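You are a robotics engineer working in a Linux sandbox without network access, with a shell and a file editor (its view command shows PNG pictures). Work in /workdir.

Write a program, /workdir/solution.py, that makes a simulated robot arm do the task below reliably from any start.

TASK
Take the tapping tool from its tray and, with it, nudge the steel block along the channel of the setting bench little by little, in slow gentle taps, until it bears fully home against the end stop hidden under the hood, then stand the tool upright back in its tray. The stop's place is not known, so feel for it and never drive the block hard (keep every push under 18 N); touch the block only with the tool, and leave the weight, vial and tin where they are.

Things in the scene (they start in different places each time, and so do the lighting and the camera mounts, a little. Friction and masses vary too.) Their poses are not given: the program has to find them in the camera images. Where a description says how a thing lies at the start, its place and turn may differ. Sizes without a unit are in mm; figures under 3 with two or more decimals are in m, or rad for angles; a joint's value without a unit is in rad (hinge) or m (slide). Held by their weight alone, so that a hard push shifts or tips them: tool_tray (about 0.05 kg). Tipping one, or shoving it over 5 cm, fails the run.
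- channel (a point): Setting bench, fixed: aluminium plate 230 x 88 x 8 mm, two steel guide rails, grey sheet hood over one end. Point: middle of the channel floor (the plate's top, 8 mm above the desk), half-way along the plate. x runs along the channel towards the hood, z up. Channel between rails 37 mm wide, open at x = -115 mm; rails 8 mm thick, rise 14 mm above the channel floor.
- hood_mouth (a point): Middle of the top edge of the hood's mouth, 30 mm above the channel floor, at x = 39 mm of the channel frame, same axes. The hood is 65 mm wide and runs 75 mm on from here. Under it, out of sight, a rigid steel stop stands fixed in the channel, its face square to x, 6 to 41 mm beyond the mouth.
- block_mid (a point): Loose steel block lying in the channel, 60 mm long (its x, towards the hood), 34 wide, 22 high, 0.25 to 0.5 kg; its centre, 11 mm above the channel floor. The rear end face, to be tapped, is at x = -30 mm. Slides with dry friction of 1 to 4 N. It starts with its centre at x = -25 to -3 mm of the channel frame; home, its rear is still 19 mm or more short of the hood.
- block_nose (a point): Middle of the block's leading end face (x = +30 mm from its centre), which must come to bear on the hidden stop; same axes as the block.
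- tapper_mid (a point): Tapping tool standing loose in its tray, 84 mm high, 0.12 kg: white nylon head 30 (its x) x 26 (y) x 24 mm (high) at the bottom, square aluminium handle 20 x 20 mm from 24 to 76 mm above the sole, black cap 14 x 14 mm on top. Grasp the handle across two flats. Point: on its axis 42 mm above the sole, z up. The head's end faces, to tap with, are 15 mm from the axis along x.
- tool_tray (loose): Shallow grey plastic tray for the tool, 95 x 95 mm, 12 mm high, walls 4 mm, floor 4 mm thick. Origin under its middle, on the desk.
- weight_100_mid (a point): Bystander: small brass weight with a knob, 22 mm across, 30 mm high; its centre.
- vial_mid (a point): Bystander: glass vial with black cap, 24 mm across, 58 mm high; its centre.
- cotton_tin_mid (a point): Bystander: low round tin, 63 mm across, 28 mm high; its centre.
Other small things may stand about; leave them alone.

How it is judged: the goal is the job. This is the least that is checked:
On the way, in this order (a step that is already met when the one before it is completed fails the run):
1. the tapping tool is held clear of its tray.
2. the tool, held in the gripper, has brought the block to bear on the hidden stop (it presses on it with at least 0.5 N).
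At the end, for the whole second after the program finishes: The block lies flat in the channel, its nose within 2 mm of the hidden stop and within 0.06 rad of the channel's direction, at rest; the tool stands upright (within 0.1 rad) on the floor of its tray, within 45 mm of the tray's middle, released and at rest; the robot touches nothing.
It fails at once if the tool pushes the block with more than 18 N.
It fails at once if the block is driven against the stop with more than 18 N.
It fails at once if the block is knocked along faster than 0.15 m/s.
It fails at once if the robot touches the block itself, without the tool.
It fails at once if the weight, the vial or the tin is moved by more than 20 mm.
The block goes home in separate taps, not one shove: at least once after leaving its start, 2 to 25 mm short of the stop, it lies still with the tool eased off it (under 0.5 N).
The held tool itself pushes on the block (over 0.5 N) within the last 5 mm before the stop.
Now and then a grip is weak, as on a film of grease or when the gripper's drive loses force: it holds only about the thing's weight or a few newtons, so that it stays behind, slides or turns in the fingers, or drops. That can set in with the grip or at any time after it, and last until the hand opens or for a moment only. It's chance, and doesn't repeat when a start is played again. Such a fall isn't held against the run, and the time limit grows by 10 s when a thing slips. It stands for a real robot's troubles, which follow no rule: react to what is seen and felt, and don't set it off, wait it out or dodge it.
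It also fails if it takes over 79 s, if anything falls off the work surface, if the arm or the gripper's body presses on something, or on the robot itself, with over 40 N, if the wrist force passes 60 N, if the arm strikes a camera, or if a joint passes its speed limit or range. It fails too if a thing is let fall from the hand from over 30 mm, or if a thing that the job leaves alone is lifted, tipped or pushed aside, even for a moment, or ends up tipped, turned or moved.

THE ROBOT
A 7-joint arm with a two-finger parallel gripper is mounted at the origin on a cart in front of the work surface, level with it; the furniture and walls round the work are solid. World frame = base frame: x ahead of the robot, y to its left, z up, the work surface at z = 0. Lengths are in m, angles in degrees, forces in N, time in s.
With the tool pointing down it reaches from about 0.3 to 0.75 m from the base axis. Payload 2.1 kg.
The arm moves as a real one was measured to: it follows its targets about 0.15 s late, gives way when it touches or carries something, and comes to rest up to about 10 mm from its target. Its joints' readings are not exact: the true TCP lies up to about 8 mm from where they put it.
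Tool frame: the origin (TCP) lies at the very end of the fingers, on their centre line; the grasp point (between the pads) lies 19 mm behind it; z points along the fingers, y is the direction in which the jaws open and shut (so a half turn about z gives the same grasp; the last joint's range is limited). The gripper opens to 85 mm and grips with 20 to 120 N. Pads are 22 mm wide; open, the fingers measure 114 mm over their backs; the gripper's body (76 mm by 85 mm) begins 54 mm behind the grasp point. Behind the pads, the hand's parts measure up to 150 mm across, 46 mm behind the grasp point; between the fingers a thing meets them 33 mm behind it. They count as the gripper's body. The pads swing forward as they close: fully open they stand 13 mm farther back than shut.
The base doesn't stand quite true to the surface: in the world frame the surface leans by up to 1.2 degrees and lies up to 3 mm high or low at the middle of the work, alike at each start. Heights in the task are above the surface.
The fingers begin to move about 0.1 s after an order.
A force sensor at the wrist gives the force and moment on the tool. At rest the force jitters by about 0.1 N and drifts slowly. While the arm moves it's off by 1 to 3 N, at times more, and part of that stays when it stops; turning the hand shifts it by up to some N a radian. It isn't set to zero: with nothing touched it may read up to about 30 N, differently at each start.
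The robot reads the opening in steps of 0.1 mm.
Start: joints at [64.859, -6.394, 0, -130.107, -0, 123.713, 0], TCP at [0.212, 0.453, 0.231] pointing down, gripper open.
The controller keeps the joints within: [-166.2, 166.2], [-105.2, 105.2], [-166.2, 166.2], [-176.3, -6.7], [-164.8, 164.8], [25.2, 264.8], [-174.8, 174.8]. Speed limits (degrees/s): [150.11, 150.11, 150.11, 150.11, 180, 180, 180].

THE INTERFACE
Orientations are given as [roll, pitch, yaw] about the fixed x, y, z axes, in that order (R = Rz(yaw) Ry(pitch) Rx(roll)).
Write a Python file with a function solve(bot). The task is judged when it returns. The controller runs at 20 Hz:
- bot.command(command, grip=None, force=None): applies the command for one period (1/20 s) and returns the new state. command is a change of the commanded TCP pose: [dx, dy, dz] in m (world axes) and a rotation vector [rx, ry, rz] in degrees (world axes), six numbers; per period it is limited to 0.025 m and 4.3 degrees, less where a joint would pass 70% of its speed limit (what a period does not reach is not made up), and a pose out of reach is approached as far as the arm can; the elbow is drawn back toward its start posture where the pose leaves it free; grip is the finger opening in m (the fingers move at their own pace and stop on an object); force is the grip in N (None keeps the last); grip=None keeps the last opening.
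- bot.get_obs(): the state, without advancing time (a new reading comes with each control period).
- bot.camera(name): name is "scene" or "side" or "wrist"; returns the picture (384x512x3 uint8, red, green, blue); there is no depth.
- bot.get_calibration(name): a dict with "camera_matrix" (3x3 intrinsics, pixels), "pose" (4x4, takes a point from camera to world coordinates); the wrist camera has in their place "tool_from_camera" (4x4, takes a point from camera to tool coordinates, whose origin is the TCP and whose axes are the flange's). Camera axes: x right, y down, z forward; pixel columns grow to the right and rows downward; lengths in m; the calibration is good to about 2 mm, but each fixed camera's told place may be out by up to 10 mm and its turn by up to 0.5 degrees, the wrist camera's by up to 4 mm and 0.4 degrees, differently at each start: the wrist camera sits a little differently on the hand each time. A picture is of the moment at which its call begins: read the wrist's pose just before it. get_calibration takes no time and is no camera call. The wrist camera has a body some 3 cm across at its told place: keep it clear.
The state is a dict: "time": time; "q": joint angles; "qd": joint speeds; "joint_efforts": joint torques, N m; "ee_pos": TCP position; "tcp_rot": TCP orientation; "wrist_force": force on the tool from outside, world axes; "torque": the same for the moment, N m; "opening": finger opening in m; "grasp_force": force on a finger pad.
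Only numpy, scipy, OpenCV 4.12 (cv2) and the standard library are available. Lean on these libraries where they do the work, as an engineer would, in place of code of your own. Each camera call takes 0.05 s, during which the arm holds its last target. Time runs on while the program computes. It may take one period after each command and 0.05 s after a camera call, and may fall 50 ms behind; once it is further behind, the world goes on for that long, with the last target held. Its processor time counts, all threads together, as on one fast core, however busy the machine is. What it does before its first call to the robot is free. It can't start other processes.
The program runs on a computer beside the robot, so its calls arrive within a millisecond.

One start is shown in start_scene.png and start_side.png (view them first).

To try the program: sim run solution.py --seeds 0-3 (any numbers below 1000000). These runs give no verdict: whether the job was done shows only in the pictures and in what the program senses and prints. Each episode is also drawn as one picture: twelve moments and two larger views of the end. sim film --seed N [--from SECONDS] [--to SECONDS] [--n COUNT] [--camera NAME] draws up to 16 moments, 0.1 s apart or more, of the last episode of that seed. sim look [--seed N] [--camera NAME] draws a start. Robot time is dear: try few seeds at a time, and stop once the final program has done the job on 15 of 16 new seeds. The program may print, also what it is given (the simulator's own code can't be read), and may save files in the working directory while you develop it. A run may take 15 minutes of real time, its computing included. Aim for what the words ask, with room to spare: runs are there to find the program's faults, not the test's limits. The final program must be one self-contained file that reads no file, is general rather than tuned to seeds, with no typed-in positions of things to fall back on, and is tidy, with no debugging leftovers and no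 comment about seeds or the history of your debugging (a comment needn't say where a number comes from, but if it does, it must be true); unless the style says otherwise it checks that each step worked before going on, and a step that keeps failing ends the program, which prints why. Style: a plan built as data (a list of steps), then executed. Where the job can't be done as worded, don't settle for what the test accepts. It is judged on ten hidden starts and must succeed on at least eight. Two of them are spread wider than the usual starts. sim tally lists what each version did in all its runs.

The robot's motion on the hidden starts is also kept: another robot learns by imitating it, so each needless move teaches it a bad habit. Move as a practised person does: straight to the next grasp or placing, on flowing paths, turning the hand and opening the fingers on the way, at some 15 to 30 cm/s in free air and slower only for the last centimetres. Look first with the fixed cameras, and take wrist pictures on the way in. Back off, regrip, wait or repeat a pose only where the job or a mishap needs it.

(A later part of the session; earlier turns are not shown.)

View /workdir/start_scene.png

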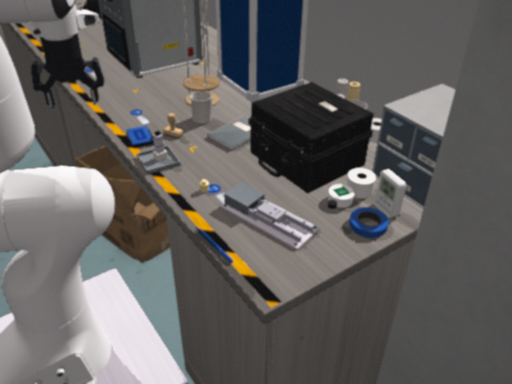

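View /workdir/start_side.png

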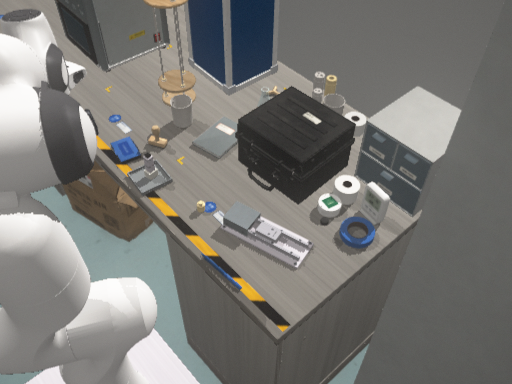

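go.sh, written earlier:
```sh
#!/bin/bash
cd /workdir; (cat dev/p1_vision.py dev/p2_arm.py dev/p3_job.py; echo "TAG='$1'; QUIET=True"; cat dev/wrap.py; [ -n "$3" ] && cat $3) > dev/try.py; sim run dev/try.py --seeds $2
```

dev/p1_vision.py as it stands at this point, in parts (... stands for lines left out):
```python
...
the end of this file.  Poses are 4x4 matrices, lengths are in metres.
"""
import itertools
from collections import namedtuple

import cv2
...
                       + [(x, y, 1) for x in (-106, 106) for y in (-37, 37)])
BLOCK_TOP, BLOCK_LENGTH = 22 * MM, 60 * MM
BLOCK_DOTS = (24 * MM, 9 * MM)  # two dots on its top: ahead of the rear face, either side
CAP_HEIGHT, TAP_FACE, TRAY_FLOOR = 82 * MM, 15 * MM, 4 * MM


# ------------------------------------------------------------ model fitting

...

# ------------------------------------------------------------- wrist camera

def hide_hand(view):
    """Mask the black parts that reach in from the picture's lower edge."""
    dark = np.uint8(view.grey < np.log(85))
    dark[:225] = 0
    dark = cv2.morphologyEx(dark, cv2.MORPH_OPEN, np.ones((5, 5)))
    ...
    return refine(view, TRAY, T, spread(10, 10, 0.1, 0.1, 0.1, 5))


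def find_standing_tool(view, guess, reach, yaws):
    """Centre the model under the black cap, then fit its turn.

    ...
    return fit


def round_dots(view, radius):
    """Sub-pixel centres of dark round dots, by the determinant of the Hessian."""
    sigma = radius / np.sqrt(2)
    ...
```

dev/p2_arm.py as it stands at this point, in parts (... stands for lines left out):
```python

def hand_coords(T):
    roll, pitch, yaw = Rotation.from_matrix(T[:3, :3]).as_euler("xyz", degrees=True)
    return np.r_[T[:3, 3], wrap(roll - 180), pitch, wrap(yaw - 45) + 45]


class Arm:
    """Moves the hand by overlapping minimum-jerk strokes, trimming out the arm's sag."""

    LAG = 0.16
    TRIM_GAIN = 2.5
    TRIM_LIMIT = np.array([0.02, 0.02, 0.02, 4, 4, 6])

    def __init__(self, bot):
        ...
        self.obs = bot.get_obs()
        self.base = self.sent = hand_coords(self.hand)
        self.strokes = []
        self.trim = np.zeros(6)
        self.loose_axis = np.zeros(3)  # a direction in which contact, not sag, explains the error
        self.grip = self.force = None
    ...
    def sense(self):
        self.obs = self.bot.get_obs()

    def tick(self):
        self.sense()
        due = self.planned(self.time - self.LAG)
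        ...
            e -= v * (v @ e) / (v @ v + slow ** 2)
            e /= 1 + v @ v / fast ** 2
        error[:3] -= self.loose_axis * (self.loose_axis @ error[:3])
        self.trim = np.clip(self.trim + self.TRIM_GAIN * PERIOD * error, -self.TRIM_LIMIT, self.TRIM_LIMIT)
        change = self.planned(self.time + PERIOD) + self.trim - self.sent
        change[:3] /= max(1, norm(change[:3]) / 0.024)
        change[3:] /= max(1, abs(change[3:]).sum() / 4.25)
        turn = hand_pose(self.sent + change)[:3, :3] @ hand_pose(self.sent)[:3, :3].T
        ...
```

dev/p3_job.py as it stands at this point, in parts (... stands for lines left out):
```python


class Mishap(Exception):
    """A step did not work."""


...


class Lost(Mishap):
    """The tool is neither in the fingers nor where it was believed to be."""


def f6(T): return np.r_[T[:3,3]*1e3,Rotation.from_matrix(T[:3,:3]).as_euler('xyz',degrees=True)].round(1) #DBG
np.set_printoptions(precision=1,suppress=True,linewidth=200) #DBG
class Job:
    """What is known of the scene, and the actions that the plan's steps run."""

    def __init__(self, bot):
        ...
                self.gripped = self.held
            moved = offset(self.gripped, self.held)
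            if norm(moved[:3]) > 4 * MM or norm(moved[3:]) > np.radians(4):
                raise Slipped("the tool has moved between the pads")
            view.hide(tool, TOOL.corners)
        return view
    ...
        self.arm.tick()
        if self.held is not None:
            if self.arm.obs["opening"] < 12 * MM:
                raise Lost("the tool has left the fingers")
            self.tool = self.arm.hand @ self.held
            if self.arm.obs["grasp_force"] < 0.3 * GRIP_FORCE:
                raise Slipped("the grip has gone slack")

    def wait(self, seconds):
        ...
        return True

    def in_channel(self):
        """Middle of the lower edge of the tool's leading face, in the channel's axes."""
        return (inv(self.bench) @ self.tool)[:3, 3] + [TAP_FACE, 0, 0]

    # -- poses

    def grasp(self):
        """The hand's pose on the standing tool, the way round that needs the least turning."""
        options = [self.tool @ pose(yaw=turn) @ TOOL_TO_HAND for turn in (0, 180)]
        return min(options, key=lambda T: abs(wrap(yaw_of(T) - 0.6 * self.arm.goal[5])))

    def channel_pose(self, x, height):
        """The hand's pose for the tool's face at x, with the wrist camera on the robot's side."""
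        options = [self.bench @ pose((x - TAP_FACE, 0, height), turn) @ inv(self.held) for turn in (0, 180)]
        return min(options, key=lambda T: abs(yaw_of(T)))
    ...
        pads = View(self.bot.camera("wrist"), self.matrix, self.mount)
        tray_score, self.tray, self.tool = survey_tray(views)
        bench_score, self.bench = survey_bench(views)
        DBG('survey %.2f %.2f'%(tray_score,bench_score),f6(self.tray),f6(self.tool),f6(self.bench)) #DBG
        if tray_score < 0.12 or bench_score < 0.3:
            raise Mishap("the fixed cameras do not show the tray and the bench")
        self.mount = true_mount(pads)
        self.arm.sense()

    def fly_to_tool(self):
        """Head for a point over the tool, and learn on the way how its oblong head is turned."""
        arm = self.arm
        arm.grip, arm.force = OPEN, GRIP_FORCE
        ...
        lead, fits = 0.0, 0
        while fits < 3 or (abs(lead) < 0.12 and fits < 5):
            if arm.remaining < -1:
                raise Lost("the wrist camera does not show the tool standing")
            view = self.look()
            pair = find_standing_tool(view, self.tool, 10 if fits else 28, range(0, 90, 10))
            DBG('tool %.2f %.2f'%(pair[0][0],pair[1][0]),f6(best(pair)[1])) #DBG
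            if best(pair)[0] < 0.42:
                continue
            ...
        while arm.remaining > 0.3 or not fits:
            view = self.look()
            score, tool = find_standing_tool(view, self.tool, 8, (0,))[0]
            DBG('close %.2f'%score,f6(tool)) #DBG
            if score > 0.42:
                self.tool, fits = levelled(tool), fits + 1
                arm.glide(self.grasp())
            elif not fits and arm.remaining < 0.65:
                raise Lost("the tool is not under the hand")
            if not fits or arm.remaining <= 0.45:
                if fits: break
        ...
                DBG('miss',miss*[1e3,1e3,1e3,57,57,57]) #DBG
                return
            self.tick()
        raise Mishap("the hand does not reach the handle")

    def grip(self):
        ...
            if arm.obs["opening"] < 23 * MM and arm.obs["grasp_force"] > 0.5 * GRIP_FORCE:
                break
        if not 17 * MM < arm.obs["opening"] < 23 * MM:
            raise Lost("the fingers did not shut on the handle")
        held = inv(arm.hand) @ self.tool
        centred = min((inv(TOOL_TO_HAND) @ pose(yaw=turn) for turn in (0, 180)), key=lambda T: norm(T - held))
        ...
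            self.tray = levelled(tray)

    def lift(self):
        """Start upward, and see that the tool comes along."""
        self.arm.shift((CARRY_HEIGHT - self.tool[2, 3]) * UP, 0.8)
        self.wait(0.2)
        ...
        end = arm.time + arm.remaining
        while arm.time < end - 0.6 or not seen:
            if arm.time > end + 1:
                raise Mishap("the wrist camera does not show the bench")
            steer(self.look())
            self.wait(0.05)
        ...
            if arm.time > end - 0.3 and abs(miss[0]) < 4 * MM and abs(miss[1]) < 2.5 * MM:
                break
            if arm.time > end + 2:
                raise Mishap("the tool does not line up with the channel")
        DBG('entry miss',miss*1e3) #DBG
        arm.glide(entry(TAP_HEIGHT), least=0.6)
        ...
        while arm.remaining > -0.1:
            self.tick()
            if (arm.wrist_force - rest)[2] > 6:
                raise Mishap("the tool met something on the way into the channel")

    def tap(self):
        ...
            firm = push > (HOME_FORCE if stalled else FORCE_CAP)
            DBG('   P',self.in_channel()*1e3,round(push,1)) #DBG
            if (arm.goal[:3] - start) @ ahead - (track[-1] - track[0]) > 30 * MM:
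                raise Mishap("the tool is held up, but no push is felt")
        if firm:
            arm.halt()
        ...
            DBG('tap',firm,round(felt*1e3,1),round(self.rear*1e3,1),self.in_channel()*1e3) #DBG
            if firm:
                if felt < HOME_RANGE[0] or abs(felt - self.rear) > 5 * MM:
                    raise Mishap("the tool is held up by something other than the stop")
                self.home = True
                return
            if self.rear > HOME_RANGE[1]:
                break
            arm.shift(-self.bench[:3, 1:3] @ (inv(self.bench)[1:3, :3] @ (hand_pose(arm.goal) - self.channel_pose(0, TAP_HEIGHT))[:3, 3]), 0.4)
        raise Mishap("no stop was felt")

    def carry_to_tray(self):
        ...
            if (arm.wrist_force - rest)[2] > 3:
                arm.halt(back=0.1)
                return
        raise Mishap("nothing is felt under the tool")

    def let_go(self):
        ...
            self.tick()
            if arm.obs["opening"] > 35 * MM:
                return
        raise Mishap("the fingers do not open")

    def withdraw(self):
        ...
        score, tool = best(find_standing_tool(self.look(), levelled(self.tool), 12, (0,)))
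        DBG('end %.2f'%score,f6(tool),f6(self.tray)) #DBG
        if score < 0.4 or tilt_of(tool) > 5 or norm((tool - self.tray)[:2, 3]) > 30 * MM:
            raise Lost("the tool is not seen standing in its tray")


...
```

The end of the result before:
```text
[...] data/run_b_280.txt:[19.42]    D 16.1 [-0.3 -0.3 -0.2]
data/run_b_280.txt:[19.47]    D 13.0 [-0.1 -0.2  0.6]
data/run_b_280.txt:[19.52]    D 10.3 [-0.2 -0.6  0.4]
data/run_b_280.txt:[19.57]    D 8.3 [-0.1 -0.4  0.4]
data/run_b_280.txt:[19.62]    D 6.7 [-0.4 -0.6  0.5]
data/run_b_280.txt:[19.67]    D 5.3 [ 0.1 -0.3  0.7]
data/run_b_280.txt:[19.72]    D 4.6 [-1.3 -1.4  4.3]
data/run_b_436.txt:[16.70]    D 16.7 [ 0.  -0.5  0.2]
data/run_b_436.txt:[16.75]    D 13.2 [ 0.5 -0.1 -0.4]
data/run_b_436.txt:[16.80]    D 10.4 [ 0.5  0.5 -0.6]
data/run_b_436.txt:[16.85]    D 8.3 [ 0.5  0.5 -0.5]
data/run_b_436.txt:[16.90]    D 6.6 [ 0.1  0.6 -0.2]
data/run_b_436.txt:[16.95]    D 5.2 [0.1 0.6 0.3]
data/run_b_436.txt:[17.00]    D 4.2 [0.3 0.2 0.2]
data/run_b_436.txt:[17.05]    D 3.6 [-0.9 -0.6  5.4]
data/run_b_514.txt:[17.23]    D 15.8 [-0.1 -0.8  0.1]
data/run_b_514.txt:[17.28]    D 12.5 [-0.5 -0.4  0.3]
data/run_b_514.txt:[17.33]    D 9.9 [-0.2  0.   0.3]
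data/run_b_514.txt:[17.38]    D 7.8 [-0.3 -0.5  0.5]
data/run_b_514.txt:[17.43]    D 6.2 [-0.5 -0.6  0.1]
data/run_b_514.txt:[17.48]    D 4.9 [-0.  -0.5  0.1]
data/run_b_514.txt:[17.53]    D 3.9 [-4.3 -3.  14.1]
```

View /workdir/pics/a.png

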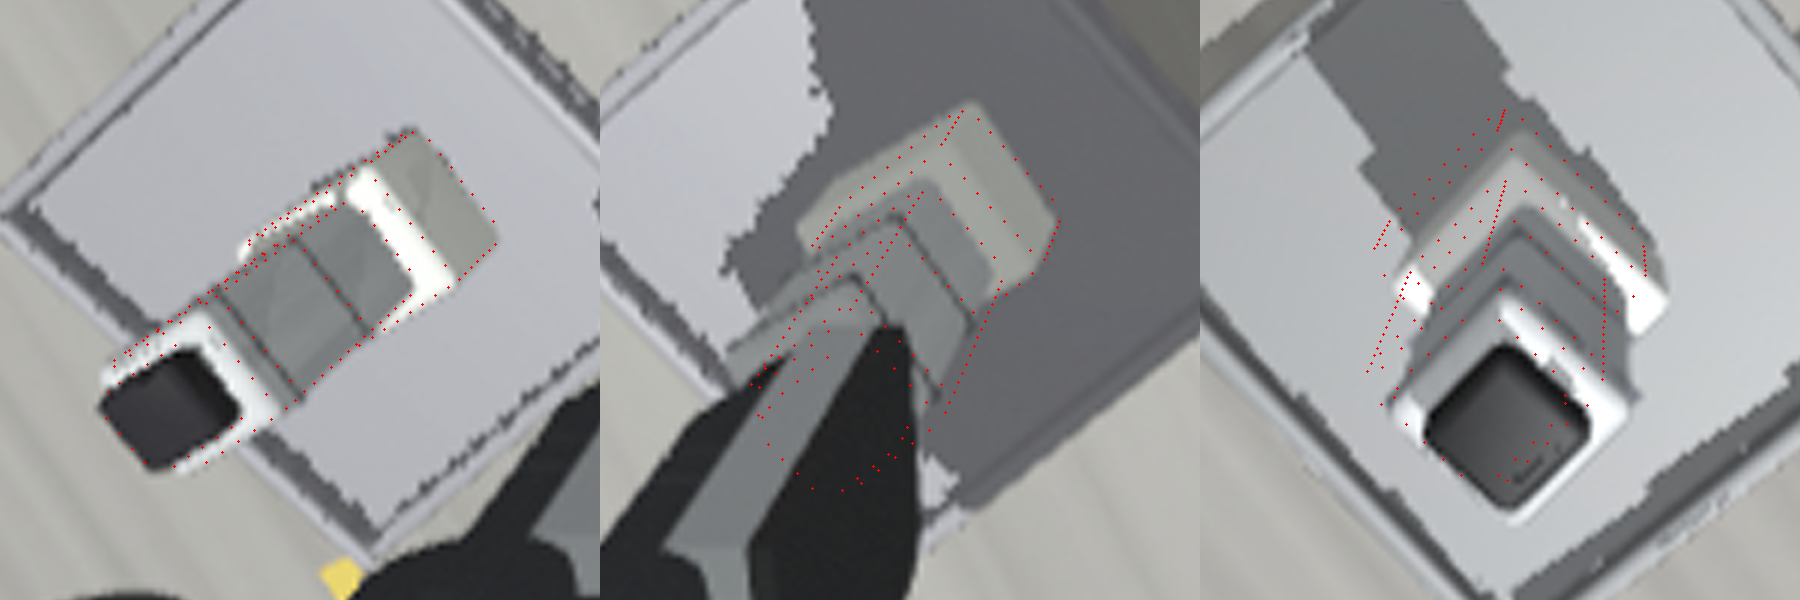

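```bash
cd /workdir; python3 - <<'E'
s=open('dev/p1_vision.py').read()
a=s.index('def find_standing_tool'); b=s.index('def round_dots')
s=s[:a]+'''def cap_spots(view, scale):
    """How much each pixel looks like the middle of the tool's black cap."""
    spots = cv2.GaussianBlur(dark_spots(view, int(scale * 28 * MM) | 1), (0, 0), scale * 4 * MM)
    return spots * (view.hidden == 0)


def best_shifts(view, trials, reach):
    """(score, pose) of the tool for each trial pose, at its best shift across the line of sight."""
    steps = np.linspace(-reach * MM, reach * MM, 9)
    shifts = np.array(list(itertools.product(steps, steps))) @ view.camera[:3, :2].T
    fits = []
    for T in trials:
        offsets = np.c_[shifts @ T[:3, :3], np.zeros_like(shifts)]
        scan = EdgeScan(view, TOOL, T, int(1.6 * reach * MM * view.scale(T[:3, 3])) + 3)
        scores = scan.score(offsets) * min(1, 2 * scan.seen)
        fits.append((scores.max(), nudge(T, offsets[scores.argmax()])))
    return fits


def track_tool(view, guess, tilt=1):
    """Fit the tool within a few millimetres of the guess, and `tilt` degrees of its lean."""
    sigma = spread(5, 5, 5, tilt, tilt, 10)
    return best(refine(view, TOOL, T, sigma) for T in (guess, best_shifts(view, [guess], 4.5)[0][1]))


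def find_standing_tool(view, guess, reach):
    """Centre the model under the black cap, then fit it, to within a quarter turn."""
    cap = apply(guess, (0, 0, CAP_HEIGHT))
    scale, pixel = view.scale(cap), view.project(pose(), cap)
    pixel = peak_near(cap_spots(view, scale), tuple(map(int, pixel)), scale * reach * MM)
    T = guess @ pose(view.on_plane([pixel], guess, CAP_HEIGHT)[0] * [1, 1, 0])
    start = best(best_shifts(view, [T @ pose(yaw=yaw) for yaw in range(0, 90, 10)], 3))[1]
    return refine(view, TOOL, start, spread(5, 5, 5, 1, 1, 10))


def find_dropped_tool(view, near):
    """Try the tool standing and lying at each dark spot round a point.  Returns (score, pose)."""
    scale, pixel = view.scale(near), view.project(pose(), near)
    spots, fits = cap_spots(view, scale), []
    postures = [(pose(yaw=yaw), floor * MM + CAP_HEIGHT) for floor in (3, 20, 38) for yaw in range(0, 90, 15)]
    postures += [(pose(rot=Rotation.from_euler("ZYZ", (heading, lean, roll), degrees=True).as_matrix()), z * MM)
                 for lean, z in ((94, 10), (78, 26), (104, 12), (94, 26))
                 for heading in range(0, 360, 6) for roll in (0,)]
    for _ in range(8):
        spot = peak_near(spots, tuple(map(int, pixel)), scale * 0.2)
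        cv2.circle(spots, spot, int(scale * 16 * MM), 0, -1)
        trials = [pose(view.on_plane([spot], pose(), z)[0]) @ turn @ pose((0, 0, -CAP_HEIGHT))
                  for turn, z in postures]
        for _, T in sorted(best_shifts(view, trials, 3), key=lambda fit: -fit[0])[:5]:
            for roll in (0, 90):
                fits.append(track_tool(view, refine(view, TOOL, T @ pose(yaw=roll), spread(6, 6, 6, 6, 6, 10))[1], 4))
        if best(fits)[0] > 0.5:
            break
    return best(fits)


def find_held_tool(view, guess, hand):
    """Fit the tool between the pads, where it can slide along or turn about the jaws' axis."""
    jaws = abs(hand[:3, 1] @ guess[:3, :3]) > 0.7
    sigma = spread(*np.where(jaws, 1, 4), *np.where(jaws, 4, 1))
    fit = refine(view, TOOL, guess, sigma)
    if fit[0] < 0.48:
        pads = hand @ pose((0, 0, -PAD_DEPTH))
        trials = [nudge(pads, spread(0, 0, 0, 0, turn, 0)) @ inv(pads) @ guess @ pose((0, 0, slide * MM))
                  for slide in range(6, -37, -7) for turn in range(-18, 19, 6)]
        for _, T in sorted(best_shifts(view, trials, 2), key=lambda fit: -fit[0])[:2]:
            fit = best([fit, refine(view, TOOL, refine(view, TOOL, T, sigma)[1], sigma)])
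    return fit


'''+s[b:]
s=s.replace('''def hide_hand(view):
    """Mask the black parts that reach in from the picture's lower edge."""
''','''def hide_hand(view, hand, opening):
    """Mask the fingertips, and the black parts that reach in from the picture's lower edge."""
    for side in (-1, 1):
        across = (side * (opening / 2 + 1 * MM), side * (opening / 2 + 10 * MM))
        view.hide(hand, list(itertools.product((-12 * MM, 12 * MM), across, (-50 * MM, -1.6 * opening ** 2))))
''')
s=s.replace('''82 * MM, 15 * MM, 4 * MM
''','''82 * MM, 15 * MM, 4 * MM
PAD_DEPTH = 19 * MM  # of the grasp point behind the TCP
''')
open('dev/p1_vision.py','w').write(s)
s=open('dev/p2_arm.py').read()
s=s.replace("wrap(yaw - 45) + 45","wrap(yaw - 20) + 20")
s=s.replace('''    LAG = 0.16
    TRIM_GAIN = 2.5
''','''    LAG = 0.155
    TRIM_GAIN, TRIM_LEAK, BIAS_GAIN = 3.5, 1.8, 0.5  # per second
''')
s=s.replace("self.trim = np.zeros(6)","self.trim, self.bias = np.zeros(6), np.zeros(6)")
s=s.replace('''        self.trim = np.clip(self.trim + self.TRIM_GAIN * PERIOD * error, -self.TRIM_LIMIT, self.TRIM_LIMIT)
        change = self.planned(self.time + PERIOD) + self.trim - self.sent
''','''        self.trim += PERIOD * (self.TRIM_GAIN * error - self.TRIM_LEAK * self.trim)
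        self.bias += PERIOD * self.BIAS_GAIN * error
        self.trim, self.bias = np.clip([self.trim, self.bias], -self.TRIM_LIMIT, self.TRIM_LIMIT)
        change = self.planned(self.time + ahead) + self.trim + self.bias - self.sent
''').replace("def tick(self):","def tick(self, ahead=PERIOD):").replace("[0.02, 0.02, 0.02, 4, 4, 6]","[0.012, 0.012, 0.012, 4, 4, 6]")
open('dev/p2_arm.py','w').write(s)
E
cat > dev/p3_job.py <<'E'


# ------------------------------------------------------------------ the job

GRIP_HEIGHT = 59 * MM  # of the grasp point above the tool's sole
# The jaws shut along the tapping direction, so that a pad backs every tap.
TOOL_TO_HAND = pose((0, 0, GRIP_HEIGHT - PAD_DEPTH), -90) @ np.diag([1.0, -1, -1, 1])
OPEN, GRIP_FORCE = 55 * MM, 70
CARRY_HEIGHT = 75 * MM  # of the sole above the desk
TAP_HEIGHT = 6 * MM  # of the sole above the channel floor
TAP_SPEED, EASE_SPEED, TOUCH_SPEED = 22 * MM, 32 * MM, 16 * MM
TAP_BITE = 4.5 * MM  # the arm's lag adds about 3 mm
HOME_FORCE, FORCE_CAP, BUMP_FORCE = 8.0, 11.5, 28.0
HOME_RANGE = (-20 * MM, 25 * MM)  # where the block's rear face can be when it is home
GOOD_FIT = 0.42
UP = np.array([0.0, 0.0, 1.0])


class Mishap(Exception):
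    """A step did not work."""


class Slipped(Mishap):
    """The grip is weak, or the tool has moved in it."""


class Lost(Mishap):
    """The tool is neither in the fingers nor where it was believed to be."""


def f6(T): return np.r_[T[:3,3]*1e3,Rotation.from_matrix(T[:3,:3]).as_euler('xyz',degrees=True)].round(1) #DBG
np.set_printoptions(precision=1,suppress=True,linewidth=200) #DBG
def apart(T, U):
    """Horizontal distance between two poses."""
    return norm((T - U)[:2, 3])


class Job:
    """What is known of the scene, and the actions that the plan's steps run."""

    def __init__(self, bot):
        self.bot, self.arm = bot, Arm(bot)
        wrist = bot.get_calibration("wrist")
        self.matrix, self.mount = wrist["camera_matrix"], np.array(wrist["tool_from_camera"])
        self.free_force, self.bumped = self.arm.wrist_force, False
        self.tray = self.bench = self.tool = None
        self.held = None  # the tool's pose in the hand, while gripped
        self.gripped = None  # the same, as first gripped
        self.stood = None  # where the tool stood when last gripped
        self.floor = None  # height of the surface that it is being set down on
        self.rear = None  # x of the block's rear face in the channel
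        self.home = False

    # -- sensing

    def tick(self, ahead=PERIOD):
        arm = self.arm
        arm.tick(ahead)
        was, self.bumped = self.bumped, norm(arm.wrist_force - self.free_force) > BUMP_FORCE
        if self.bumped and not was:
            raise Mishap("the hand has run into something")
        if self.holding():
            if arm.obs["opening"] < 11 * MM:
                raise Lost("the tool has left the fingers")
            self.tool = arm.hand @ self.held

    def wait(self, seconds):
        end = self.arm.time + seconds - PERIOD / 2
        while self.arm.time < end:
            self.tick()

    def look(self):
        """A wrist picture taken without stopping.  A held tool is measured in it, then masked."""
        self.tick(1.5 * PERIOD)
        hand, opening = self.arm.hand, self.arm.obs["opening"]
        image = self.bot.camera("wrist")
        self.tick()
        view = View(image, self.matrix, hand @ self.mount)
        hide_hand(view, hand, opening)
        if self.holding():
            score, tool = find_held_tool(view, hand @ self.held, hand)
            DBG('held %.2f'%score, offset(self.gripped, inv(hand)@tool)*[1e3,1e3,1e3,57,57,57], round(self.arm.obs['opening']*1e3,1), round(self.arm.obs['grasp_force'],1)) #DBG
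            self.tool_seen = score > 0.35
            if self.tool_seen:
                self.held = inv(hand) @ tool
                self.tool = self.arm.hand @ self.held
            view.hide(hand @ self.held, TOOL.corners)
        return view

    def check_grip(self):
        moved = offset(self.gripped, self.held)
        if self.arm.obs["grasp_force"] < 0.3 * GRIP_FORCE:
            raise Slipped("the grip has gone slack")
        if not self.tool_seen or norm(moved[:3]) > 4 * MM or norm(moved[3:]) > np.radians(4):
            raise Slipped("the tool has moved between the pads")

    def see_bench(self, view, reach):
        screws, bench, rear = find_bench(view, self.bench, reach)
        DBG('bench', screws, f6(bench), rear and round(rear*1e3,1)) #DBG
        if screws >= 5:
            self.bench = levelled(bench)
        if screws >= 5 and rear is not None:
            self.rear = rear
        return screws >= 5

    def see_tray(self, view):
        score, tray = find_tray(view, self.tray, 16)
        DBG('tray %.2f'%score,f6(tray)) #DBG
        if score > 0.33:
            self.tray = levelled(tray)

    # -- what is so

    def holding(self):
        return self.held is not None

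    def lying(self):
        return tilt_of(self.tool) > 30

    def face(self):
        """Middle of the lower edge of the tool's leading face, in the channel's axes."""
        return (inv(self.bench) @ self.tool)[:3, 3] + [TAP_FACE, 0, 0]

    def behind_block(self):
        """Whether the tool is down in the channel, its end face towards the block."""
        x, y, z = self.face()
        return (self.rear is not None and -85 * MM < x < self.rear + 12 * MM and abs(y) < 8 * MM
                and z < 14 * MM and abs(self.tool[:3, 0] @ self.bench[:3, 0]) > 0.97)

    def in_tray(self):
        return tilt_of(self.tool) < 5 and abs(inv(self.tray) @ self.tool)[:2, 3].max() < 27 * MM

    # -- poses

    def grasp(self):
        """The hand's pose on the standing tool, the way round that needs the least turning."""
        options = [self.tool @ pose(yaw=turn) @ TOOL_TO_HAND for turn in (0, 180)]
        return min(options, key=lambda T: abs(wrap(yaw_of(T) - 0.6 * np.clip(self.arm.goal[5], -30, 90))))

    def channel_pose(self, x, height):
        """The hand's pose for the tool's face at x, with the wrist camera on the robot's side."""
        options = [self.bench @ pose((x - TAP_FACE, 0, height), turn) @ inv(self.held) for turn in (0, 180)]
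        return min(options, key=lambda T: abs(yaw_of(T)))

    def upright_pose(self, point):
        """The hand's pose for the tool to stand at a point, turned as it is now."""
        return pose(point, yaw_of(self.tool)) @ inv(self.held)

    # -- taking the tool

    def survey(self):
        views = []
        for name in ("side", "scene"):
            calibration = self.bot.get_calibration(name)
            views.append(View(self.bot.camera(name), calibration["camera_matrix"], calibration["pose"]))
        pads = View(self.bot.camera("wrist"), self.matrix, self.mount)
        tray_score, tray, tool = survey_tray(views)
        bench_score, bench = survey_bench(views)
        DBG('survey %.2f %.2f'%(tray_score,bench_score),f6(tray),f6(tool),f6(bench)) #DBG
        if tray_score < 0.12 or bench_score < 0.3:
            raise Mishap("the fixed cameras do not show the tray and the bench")
        self.tray, self.tool, self.bench, self.mount = tray, tool, bench, true_mount(pads)
        self.arm.sense()

    def fly_to_tool(self):
        """Head for a point over the tool, and learn on the way how its oblong head is turned."""
        arm, first_guess = self.arm, self.tool
        above = hand_pose(np.r_[self.tool[:3, 3] + 135 * MM * UP, 0, 0, arm.goal[5]])
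        self.wait(0.42 * arm.glide(above))
        lead, fits = 0.0, 0
        while fits < 3 or (lead < 0.12 and fits < 5):
            if arm.remaining < -0.6:
                raise Lost("the wrist camera does not show the tool standing")
            view = self.look()
            fit = track_tool(view, self.tool) if fits else find_standing_tool(view, self.tool, 28)
            other = track_tool(view, fit[1] @ pose(yaw=90))
            fit = best([fit, track_tool(view, other[1] @ pose(yaw=-90))])
            DBG('tool %.2f %.2f'%(fit[0],other[0]),f6(fit[1])) #DBG
            if max(fit[0], other[0]) > GOOD_FIT:
                lead += fit[0] - other[0]
                self.tool, lead, fits = levelled((fit if lead > 0 else other)[1]), abs(lead), fits + 1
        if self.stood is None:
            self.tray = pose((self.tool - first_guess)[:3, 3]) @ self.tray
        turning = arm.glide(raised(self.grasp(), 95 * MM), least=max(arm.remaining, 0.5))
        self.wait(turning - 0.9)
        arm.shift(-95 * MM * UP, 1.3)
        self.wait(0.2)

    def settle_on_handle(self):
        """Correct the last of the way to the handle from close pictures."""
        arm, fits, tries = self.arm, 0, 0
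        arm.grip, end = OPEN, arm.time + arm.remaining
        while arm.time < end - 0.55 or not fits:
            view, tries = self.look(), tries + 1
            score, tool = track_tool(view, levelled(self.tool))
            if score < GOOD_FIT:
                score, tool = find_standing_tool(view, levelled(self.tool), 12)
            DBG('close %.2f'%score,f6(tool)) #DBG
            if score > GOOD_FIT:
                self.tool, fits = levelled(tool), fits + 1
                arm.glide(self.grasp())
            elif tries >= 3 and not fits:
                raise Lost("the tool is not under the hand")
        self.wait(arm.remaining)
        for _ in range(40):
            miss = offset(self.grasp(), arm.hand)
            if (abs(miss) < spread(3.5, 2.5, 3, 2.5, 2.5, 3)).all():
                DBG('miss',miss*[1e3,1e3,1e3,57,57,57]) #DBG
                return
            self.tick()
        raise Mishap("the hand does not reach the handle")

    def grip(self):
        arm = self.arm
        arm.grip, arm.force = 0.0, GRIP_FORCE
        openings = [1.0]
        while len(openings) < 6 or openings[-2] - openings[-1] > 0.3 * MM:
            self.tick()
            openings.append(arm.obs["opening"])
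        if not 17 * MM < openings[-1] < 23 * MM:
            raise Lost("the fingers did not shut on the handle")
        self.held = inv(arm.hand) @ self.tool
        self.held[1, 3] -= apply(self.held, (0, 0, GRIP_HEIGHT))[1]  # the jaws centre the handle
        self.gripped = self.held
        self.look()
        if self.stood is None:
            self.tray[2, 3] = self.tool[2, 3] - TRAY_FLOOR
        self.gripped, self.stood = self.held, self.tool
        self.check_grip()

    def lift(self):
        """Start upward, and see that the tool comes along."""
        arm = self.arm
        self.stood = raised(self.tool, -self.face()[2]) if self.behind_block() else self.stood
        arm.shift(max(CARRY_HEIGHT - self.tool[2, 3], 30 * MM) * UP, 0.9)
        for _ in range(7):
            self.tick()
            self.check_grip()
        self.look()
        self.check_grip()

    # -- tapping

    def carry_to_channel(self):
        """Swing over the bench and down behind the block, steered by pictures on the way."""
        arm, seen, height = self.arm, 0, CARRY_HEIGHT - 8 * MM

        def entry():
            return self.channel_pose((-56 * MM if self.rear is None else self.rear) - 8 * MM, height)

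        def steer():
            view = self.look()
            if apart(self.tool, self.stood) < 20 * MM or not self.tool_seen:
                self.check_grip()
            found = apart(self.tool, self.bench) < 0.2 and self.see_bench(view, 8 if seen > 1 else 26)
            arm.glide(entry(), least=0.5)
            return found

        end = arm.time + arm.glide(entry())
        while arm.time < end - 0.65 or seen < 2:
            if arm.time > end + 1:
                raise Mishap("the wrist camera does not show the bench")
            seen += steer()
            self.tick()
        arm.shift((TAP_HEIGHT + 20 * MM - height) * UP, 0.9)
        height, end = TAP_HEIGHT + 20 * MM, arm.time + 0.9
        while arm.time < end - 0.35:
            steer()
        while (abs(offset(self.bench, pose((arm.hand - entry())[:3, 3]) @ self.bench)[:2]) > [4 * MM, 3 * MM]).any():
            if arm.time > end + 2:
                raise Mishap("the tool does not line up with the channel")
            self.tick()
        DBG('entry',self.face()*1e3,round(arm.time-end,2)) #DBG
        height, rest = TAP_HEIGHT, arm.wrist_force
        end = arm.time + arm.glide(entry(), least=0.6)
        while arm.time < end:
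            self.tick()
            if (arm.wrist_force - rest)[2] > 6:
                raise Mishap("the tool met something on the way into the channel")
        DBG('entered',self.face()*1e3) #DBG

    def keep_to_channel(self):
        """Bring the planned pose back to the channel's middle line, at tapping height."""
        x = (inv(self.bench) @ hand_pose(self.arm.goal) @ self.held)[0, 3] + TAP_FACE
        self.arm.glide(self.channel_pose(x, TAP_HEIGHT))

    def press(self, track):
        """Press forward by one bite.  Returns whether the block stood firm."""
        arm, ahead = self.arm, self.bench[:3, 0]
        rest, start = arm.wrist_force, arm.goal[:3]
        target = max(-56 * MM if self.rear is None else self.rear, track[0]) + TAP_BITE
        while track[-1] < target:
            arm.shift(ahead * TAP_SPEED * PERIOD, 3 * PERIOD)
            self.tick()
            self.check_grip()
            track.append(self.face()[0])
            stalled = track[-1] - track[-6:][0] < 1 * MM
            DBG('   P',self.face()*1e3,round((rest - arm.wrist_force) @ ahead,1)) #DBG
            if (rest - arm.wrist_force) @ ahead > (HOME_FORCE if stalled else FORCE_CAP):
                return True
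            if (arm.goal[:3] - start) @ ahead - (track[-1] - track[0]) > 28 * MM:
                raise Mishap("the tool is held up, but no push is felt")
        return False

    def ease_off(self, track, loaded):
        """Draw back until the tool is seen to move off the block."""
        arm, ahead = self.arm, self.bench[:3, 0]
        speed, clear = (1.5 * EASE_SPEED, 0.8 * MM) if loaded else (EASE_SPEED, 0.2 * MM)
        if loaded:
            arm.halt()
        for _ in range(40):
            arm.shift(-ahead * speed * PERIOD, 2 * PERIOD)
            self.tick()
            track.append(self.face()[0])
            DBG('   R',self.face()*1e3) #DBG
            if track[-1] < max(track) - clear:
                arm.halt(back=PERIOD / 2)
                return
        raise Mishap("the tool does not come away from the block")

    def tap_home(self):
        self.arm.loose_axis = self.bench[:3, 0]
        self.check_grip()
        for _ in range(18):
            self.keep_to_channel()
            track = [self.face()[0]]
            firm = self.press(track)
            self.ease_off(track, firm)
            self.rear = felt = max(track)
            self.see_bench(self.look(), 8)
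            DBG('tap',firm,round(felt*1e3,1),round(self.rear*1e3,1),self.face()*1e3) #DBG
            self.check_grip()
            if firm and (felt < HOME_RANGE[0] or abs(felt - self.rear) > 4 * MM):
                raise Mishap("the tool is held up by something other than the stop")
            if firm:
                self.home = True
                return
            if felt > HOME_RANGE[1]:
                break
        raise Mishap("no stop was felt")

    # -- putting the tool down

    def carry_to_tray(self):
        arm, height = self.arm, CARRY_HEIGHT
        yaw = yaw_of(self.tool)

        def over_tray():
            return pose(self.tray[:3, 3] + height * UP, yaw) @ inv(self.held)

        def steer():
            view = self.look()
            if apart(self.tool, self.stood) < 20 * MM < apart(self.tool, self.tray) and height == CARRY_HEIGHT:
                self.check_grip()
            if apart(self.tool, self.tray) < 0.12 and self.tool[2, 3] > 50 * MM:
                self.see_tray(view)
            arm.glide(over_tray(), least=0.5)
            self.tick()

        end = arm.time + arm.glide(over_tray())
        while arm.time < end - 0.65:
            steer()
        arm.shift((TRAY_FLOOR + 3 * MM - height) * UP, 1.1)
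        height, end = TRAY_FLOOR + 3 * MM, arm.time + 1.1
        while arm.time < end - 0.5:
            steer()
        self.wait(end - 0.05 - arm.time)
        self.floor = self.tray[2, 3] + TRAY_FLOOR

    def touch_down(self):
        """Lower the tool until its sole is felt to bear, or it yields in a weak grip."""
        arm = self.arm
        arm.loose_axis, rest = UP, arm.wrist_force
        for _ in range(80):
            DBG('   D',round((self.tool[2,3]-self.floor)*1e3,1),(arm.wrist_force - rest)) #DBG
            if (arm.wrist_force - rest)[2] > 2.5 or self.tool[2, 3] < self.floor - 3.5 * MM:
                arm.halt(back=0.1)
                return
            arm.shift(-TOUCH_SPEED * PERIOD * UP, 3 * PERIOD)
            self.tick()
        raise Mishap("nothing is felt under the tool")

    def let_go(self):
        arm = self.arm
        self.held, arm.grip = None, OPEN
        for _ in range(20):
            self.tick()
            if arm.obs["opening"] > 35 * MM:
                return
        raise Mishap("the fingers do not open")

    def withdraw(self):
        """Draw the fingers off the handle, and see that the tool stays standing in its tray."""
        arm = self.arm
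        arm.shift(-75 * MM * arm.hand[:3, 2], 0.8)
        self.wait(0.6)
        for _ in range(3):
            view = self.look()
            score, tool = track_tool(view, levelled(self.tool), 2)
            DBG('end %.2f'%score,f6(tool),f6(self.tray)) #DBG
            if score > GOOD_FIT:
                self.tool = tool
                if self.in_tray():
                    return
        raise Lost("the tool is not seen standing in its tray")

    # -- mishaps

    def freeze(self):
        self.arm.halt(back=0.1)
        self.arm.loose_axis = np.zeros(3)

    def back_off(self):
        """Take the load off the hand, straight up and, in the channel, away from the block."""
        back = -6 * MM * self.bench[:3, 0] if self.behind_block() else 0
        self.arm.glide(pose(10 * MM * UP + back) @ self.arm.hand)
        self.wait(self.arm.remaining)

    def find_footing(self):
        """Hold the slipping tool upright just over the nearest firm spot."""
        arm = self.arm
        self.look()
        if self.behind_block():
            self.floor = self.bench[2, 3]
            target = self.channel_pose(min(self.face()[0], self.rear) - 4 * MM, 2 * MM)
        elif apart(self.tool, self.stood) < 40 * MM and tilt_of(self.stood) < 5:
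            self.floor = self.stood[2, 3]
            target = self.upright_pose(self.stood[:3, 3] + 2 * MM * UP)
        else:
            self.stood = self.tray
            self.wait(0.5 * arm.glide(raised(arm.hand, max(CARRY_HEIGHT - self.tool[2, 3], 0))))
            return self.carry_to_tray()
        if self.tool[2, 3] < self.floor + 1.5 * MM and tilt_of(self.tool) < 3 and not self.behind_block():
            self.floor = np.inf  # it never left the ground
        else:
            self.wait(arm.glide(target, least=0.5))

    def search_for_tool(self):
        """Open the hand, rise, and look down on where the tool went."""
        arm, near = self.arm, self.tool[:3, 3] * [1, 1, 0]
        self.held, arm.grip = None, 85 * MM
        self.wait(0.5 * arm.glide(raised(arm.hand, max(0.15 - arm.hand[2, 3], 0))))
        for turn in (0, 60):
            self.wait(arm.glide(hand_pose(np.r_[near + 0.15 * UP, 0, 0, arm.goal[5] + turn * np.sign(20 - arm.goal[5])])) + 0.1)
            score, tool = find_dropped_tool(self.look(), near)
            DBG('dropped %.2f'%score,f6(tool),round(tilt_of(tool))) #DBG
            arm.sense()
            if score > GOOD_FIT:
                self.tool = tool if tilt_of(tool) > 30 else levelled(tool)
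                return
        raise Lost("the tool is nowhere to be seen")

    def slanted_grasp(self):
        """The hand's pose on the lying tool's handle, leaning towards the cap."""
        axis = self.tool[:3, 2]
        heading = np.degrees(np.arctan2(axis[1], axis[0]))
        bearing = np.degrees(np.arctan2(self.tool[1, 3], self.tool[0, 3]))
        lean = 30 - (90 - tilt_of(self.tool))
        if abs(wrap(heading - bearing)) > 135:
            heading, lean = heading + 180, -lean
        T = hand_pose(np.r_[apply(self.tool, (0, 0, GRIP_HEIGHT)), 0, lean, heading])
        return T @ pose((0, 0, 3 * MM))

    def reach_lying_tool(self):
        arm = self.arm
        arm.grip = 42 * MM
        for back in (70 * MM, 35 * MM):
            self.wait(arm.glide(self.slanted_grasp() @ pose((0, 0, -back))))
            view = self.look()
            score, tool = best(track_tool(view, self.tool @ pose(yaw=roll), 3) for roll in (0, 90))
            DBG('lying %.2f'%score,f6(tool),round(tilt_of(tool))) #DBG
            if score < 0.35:
                raise Lost("the lying tool is not under the hand")
            self.tool = tool
        rest, end = arm.wrist_force, arm.time + arm.glide(self.slanted_grasp(), least=1.2) + 0.3
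        while arm.time < end:
            self.tick()
            if (arm.wrist_force - rest)[2] > 6:
                arm.halt(back=0.2)
                self.wait(arm.glide(raised(arm.hand, 2 * MM)))
                break

    def stand_tool_up(self):
        """Raise the lying tool, and swing it upright on the way to the tray, the hand leaning clear."""
        arm = self.arm
        arm.shift(0.11 * UP, 1.0)
        self.wait(0.6)
        self.look()
        bearing = np.degrees(np.arctan2(self.tray[1, 3], self.tray[0, 3]))
        options = [pose(self.tray[:3, 3], yaw) @ inv(self.held) for yaw in range(0, 360, 10)]
        options = [T for T in options if abs(wrap(yaw_of(T) - bearing)) < 100]
        target = max(options, key=lambda T: T[:2, 2] @ self.tray[:2, 3])
        self.wait(arm.glide(raised(target, CARRY_HEIGHT + 20 * MM), least=2.0))
        self.stood = self.tray
        self.carry_to_tray()


# ----------------------------------------------------------------- the plan

Step = namedtuple("Step", "name action needed", defaults=(lambda job: True,))


def to_tap(job):
    return not job.home


def to_enter(job):
    return not job.home and not job.behind_block()


def put_down(needed=lambda job: True):
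    return [Step("touch down", Job.touch_down, needed),
            Step("let go", Job.let_go, needed)]


def finished(job):
    return job.home and not job.holding() and job.in_tray()


def unfinished(job):
    return not finished(job)


GRIP = [Step("settle on the handle", Job.settle_on_handle, unfinished),
        Step("grip the tool", Job.grip, unfinished)]
FETCH = [Step("fly to the tool", Job.fly_to_tool, unfinished), *GRIP]
WORK = [Step("lift the tool", Job.lift, to_enter),
        Step("carry it into the channel", Job.carry_to_channel, to_enter),
        Step("tap the block home", Job.tap_home, to_tap),
        Step("lift the tool out", Job.lift, Job.holding),
        Step("carry it to the tray", Job.carry_to_tray, Job.holding),
        *put_down(Job.holding),
        Step("withdraw", Job.withdraw, lambda job: apart(job.arm.hand, job.tool) < 0.03 and job.arm.hand[2, 3] < 0.1)]
PLAN = [Step("survey the desk", Job.survey), *FETCH, *WORK]

# What to do after a mishap, before going on with what is left of WORK.
BACK_OFF = [Step("back off", Job.back_off)]
REGRIP = [Step("find a footing", Job.find_footing), *put_down(), *GRIP]
RETRIEVE = [Step("search for the tool", Job.search_for_tool),
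            Step("reach for the lying tool", Job.reach_lying_tool, Job.lying),
            Step("grip the lying tool", Job.grip, Job.lying),
            Step("stand it up", Job.stand_tool_up, Job.holding),
            *put_down(Job.holding),
            Step("clear the tool", Job.withdraw, lambda job: job.arm.hand[2, 3] < 0.1),
            *FETCH]
ATTEMPTS = 4


def remedy(job, mishap):
    if job.tool is None:
        return PLAN
    if isinstance(mishap, Lost) or not job.holding():
        return RETRIEVE + WORK
    return (REGRIP if isinstance(mishap, Slipped) else BACK_OFF) + WORK


def solve(bot):
    job, steps, failures = Job(bot), list(PLAN), Counter()
    while steps:
        step = steps.pop(0)
        try:
            if step.needed(job):
                DBG('==',step.name) #DBG
                job.arm.loose_axis = np.zeros(3)
                step.action(job)
        except Mishap as mishap:
            print(f"{job.arm.time:.1f} s, {step.name}: {mishap}")
            failures[step.name] += 1
            if failures[step.name] >= ATTEMPTS:
                print(f"Giving up: the step '{step.name}' keeps failing.")
                return
            job.freeze()
            steps = list(remedy(job, mishap))
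    print(f"Done in {job.arm.time:.1f} s: the block is home, its nose "
          f"{(job.rear + BLOCK_LENGTH) / MM - 39:.0f} mm under the hood, and the tool stands in its tray.")
E
sed -i 's/^from collections import namedtuple/from collections import Counter, namedtuple/' dev/p1_vision.py
cat > dev/sum.sh <<'E'
for f in data/run_$1*.txt; do echo "--- $f"; grep -E ' s, |Giving|Done|survey 0|miss|entry|entered|tool 0|dropped|lying 0|end 0|tap True' $f | cut -c1-150; done
E
dev/go.sh c 1,5-9 | grep -v drawn; bash dev/sum.sh c
```

```text
seed 1: ran (19.65 s, 0.15 s of it while the program computed)
  peaks (forces smoothed over 0.04 s; joint_speed as a share of its limit): {'wrist_N': 8.76, 'joint_speed': 0.34}
  printed:
    /workdir/data/run_c_113 [18.35] Done in 18.4 s: the block is home, its nose 17 mm under the hood, and the tool stands in its tray.
seed 5: ran (19.91 s, 0.16 s of it while the program computed)
  peaks (forces smoothed over 0.04 s; joint_speed as a share of its limit): {'wrist_N': 9.33, 'joint_speed': 0.35}
  printed:
    /workdir/data/run_c_709 [18.56] Done in 18.6 s: the block is home, its nose 11 mm under the hood, and the tool stands in its tray.
seed 6: ran (22.52 s, 0.17 s of it while the program computed)
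  peaks (forces smoothed over 0.04 s; joint_speed as a share of its limit): {'wrist_N': 9.69, 'joint_speed': 0.43}
  printed:
    /workdir/data/run_c_855 [21.17] Done in 21.2 s: the block is home, its nose 41 mm under the hood, and the tool stands in its tray.
seed 7: ran (18.65 s, 0.25 s of it while the program computed)
  peaks (forces smoothed over 0.04 s; joint_speed as a share of its limit): {'wrist_N': 9.24, 'joint_speed': 0.4}
  printed:
    /workdir/data/run_c_035 [17.35] Done in 17.4 s: the block is home, its nose 17 mm under the hood, and the tool stands in its tray.
seed 8: ran (23.41 s, 0.16 s of it while the program computed)
  peaks (forces smoothed over 0.04 s; joint_speed as a share of its limit): {'wrist_N': 8.59, 'joint_speed': 0.33}
  printed:
    /workdir/data/run_c_130 [22.11] Done in 22.1 s: the block is home, its nose 37 mm under the hood, and the tool stands in its tray.
seed 9: ran (18.86 s, 0.16 s of it while the program computed)
  peaks (forces smoothed over 0.04 s; joint_speed as a share of its limit): {'wrist_N': 8.89, 'joint_speed': 0.36}
  printed:
    /workdir/data/run_c_813 [17.56] Done in 17.6 s: the block is home, its nose 11 mm under the hood, and the tool stands in its tray.
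6 run
--- data/run_c_035.txt
[0.40] survey 0.32 0.52 [436.5 277.5   0.    0.    0.    0. ] [433.5 288.    4.    0.    0.    0. ] [450.2  32.3   8.    0.    0.   78.5]
[1.30] tool 0.58 0.47 [445.8 291.6   5.9   1.5  -0.4   7.2]
[1.45] tool 0.58 0.50 [446.2 291.6   4.5   1.1  -0.2   6.8]
[1.60] tool 0.61 0.48 [446.2 291.3   4.1   0.6  -0.3   5.8]
[2.90] miss [-1.1  0.4 -1.1  0.2 -0.2 -1.6]
[6.65] entry [-45.4   3.1  27.5] 0.0
[7.25] entered [-45.6   2.3  10.8]
[13.15] tap True -3.7 -3.6 [-9.4 -0.8  6. ]
[17.35] end 0.72 [ 450.8  276.9    4.9    0.6    0.8 -100.9] [450.3 278.7   1.1   0.    0.    1.4]
[17.35] Done in 17.4 s: the block is home, its nose 17 mm under the hood, and the tool stands in its tray.
--- data/run_c_113.txt
[0.30] survey 0.31 0.43 [486. 399.   0.   0.   0.   0.] [492.  394.5   4.    0.    0.    0. ] [525.9 197.7   8.    0.   -0.  107.2]
[1.20] tool 0.61 0.51 [501.9 402.7   4.9   0.6   0.2  15.3]
[1.35] tool 0.60 0.47 [500.7 403.1   4.9   0.4   0.2  14.9]
[1.50] tool 0.69 0.46 [500.  403.7   4.6   0.4   0.   16.9]
[2.80] miss [ 0.4  1.3 -0.6  0.3  0.2 -1.5]
[6.30] entry [-50.7   2.9  25. ] 0.1
[6.90] entered [-48.5   4.1   9.3]
[14.20] tap True -3.5 -4.1 [-9.6  1.6  4.6]
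[18.35] end 0.59 [492.1 406.5   7.3   0.8   0.4 -73.1] [493.1 409.1   3.4   0.    0.   -1.8]
[18.35] Done in 18.4 s: the block is home, its nose 17 mm under the hood, and the tool stands in its tray.
--- data/run_c_130.txt
[0.31] survey 0.29 0.50 [463.5 421.5   0.    0.    0.    0. ] [457.5 423.    4.    0.    0.    0. ] [484.  169.5   8.    0.    0.  101.1]
[1.11] tool 0.60 0.48 [467.1 439.    3.9   1.5   0.7   5.4]
[1.26] tool 0.50 0.43 [466.4 439.4   4.3   1.2  -0.1   6.5]
[1.41] tool 0.49 0.37 [466.3 440.3   3.1   0.9  -0.2   7.3]
[2.71] miss [ 0.6 -0.6 -0.7  0.2  0.  -0.3]
[6.36] entry [-61.7   2.8  26. ] 0.1
[6.96] entered [-60.6   2.6   9.8]
[18.11] tap True 16.5 16.5 [10.9 -0.7  6.9]
[22.11] end 0.59 [469.4 435.2   8.3   0.6   0.7 -79.7] [468.1 436.9   4.5   0.    0.   -3.3]
[22.11] Done in 22.1 s: the block is home, its nose 37 mm under the hood, and the tool stands in its tray.
--- data/run_c_709.txt
[0.26] survey 0.35 0.54 [457.5 435.    0.    0.    0.   15. ] [469.5 426.    4.    0.    0.    0. ] [466.1 185.3   8.    0.    0.   82.4]
[1.11] tool 0.71 0.56 [483.4 427.7   4.2   0.4   0.2   9.9]
[1.26] tool 0.77 0.65 [482.3 428.6   4.4   0.6   0.   11.4]
[1.41] tool 0.60 0.34 [480.7 429.6   5.8   1.3  -0.2  12.9]
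[2.71] miss [ 1.   0.6 -0.8  0.2  0.1 -1.2]
[6.61] entry [-60.9   2.3  26.9] 0.1
[7.21] entered [-59.7   2.4  10. ]
[14.41] tap True -9.3 -9.8 [-16.    0.5   3.6]
[18.56] end 0.65 [468.9 435.8   6.    0.4   0.7 -98.6] [467.8 437.3   3.    0.    0.   13.8]
[18.56] Done in 18.6 s: the block is home, its nose 11 mm under the hood, and the tool stands in its tray.
--- data/run_c_813.txt
[0.31] survey 0.34 0.44 [486.  406.5   0.    0.    0.    0. ] [481.5 397.5   4.    0.    0.    0. ] [505.6  40.5   8.    0.   -0.  107.8]
[1.21] tool 0.57 0.51 [498.1 389.2   3.8   0.6   1.4   7.8]
[1.36] tool 0.58 0.53 [497.6 389.9   4.4   0.6   0.6   9.5]
[1.51] tool 0.64 0.50 [497.8 390.4   0.6   0.4   1.5  10.1]
[2.81] miss [ 0.7 -0.1 -0.1  0.3  0.2 -1.4]
[6.51] entry [-42.7   3.   29.5] -0.05
[7.11] entered [-44.6   1.5  10.1]
[12.76] tap True -9.7 -10.4 [-14.    1.2   5.3]
[17.56] end 0.60 [498.7 395.9   9.1   0.3   0.5 -72.4] [498.8 399.4   4.2   0.    0.    2.6]
[17.56] Done in 17.6 s: the block is home, its nose 11 mm under the hood, and the tool stands in its tray.
--- data/run_c_855.txt
[0.27] survey 0.33 0.54 [450.  316.5   0.    0.    0.    7.5] [465.  316.5   4.    0.    0.    0. ] [536.5 105.1   8.    0.   -0.   84.6]
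[1.17] tool 0.48 0.63 [470.2 308.2   5.1   0.4  -0.8   5.6]
[1.32] tool 0.62 0.51 [467.7 309.4   6.5  -0.3  -0.7  92.6]
[1.47] tool 0.65 0.45 [467.5 309.7   6.1  -0.4  -0.5  93.1]
[3.22] miss [-0.4  0.2 -1.2 -0.5  0.1 -0.1]
[6.57] entry [-48.6   3.1  28.6] -0.05
[7.17] entered [-48.1   1.9  10.1]
[17.32] tap True 20.5 20.5 [16.5 -0.5  5.8]
[21.17] end 0.66 [452.2 309.8   5.1  -0.4  -0.5  84.1] [452.  310.7   2.3   0.    0.    9. ]
[21.17] Done in 21.2 s: the block is home, its nose 41 mm under the hood, and the tool stands in its tray.
```

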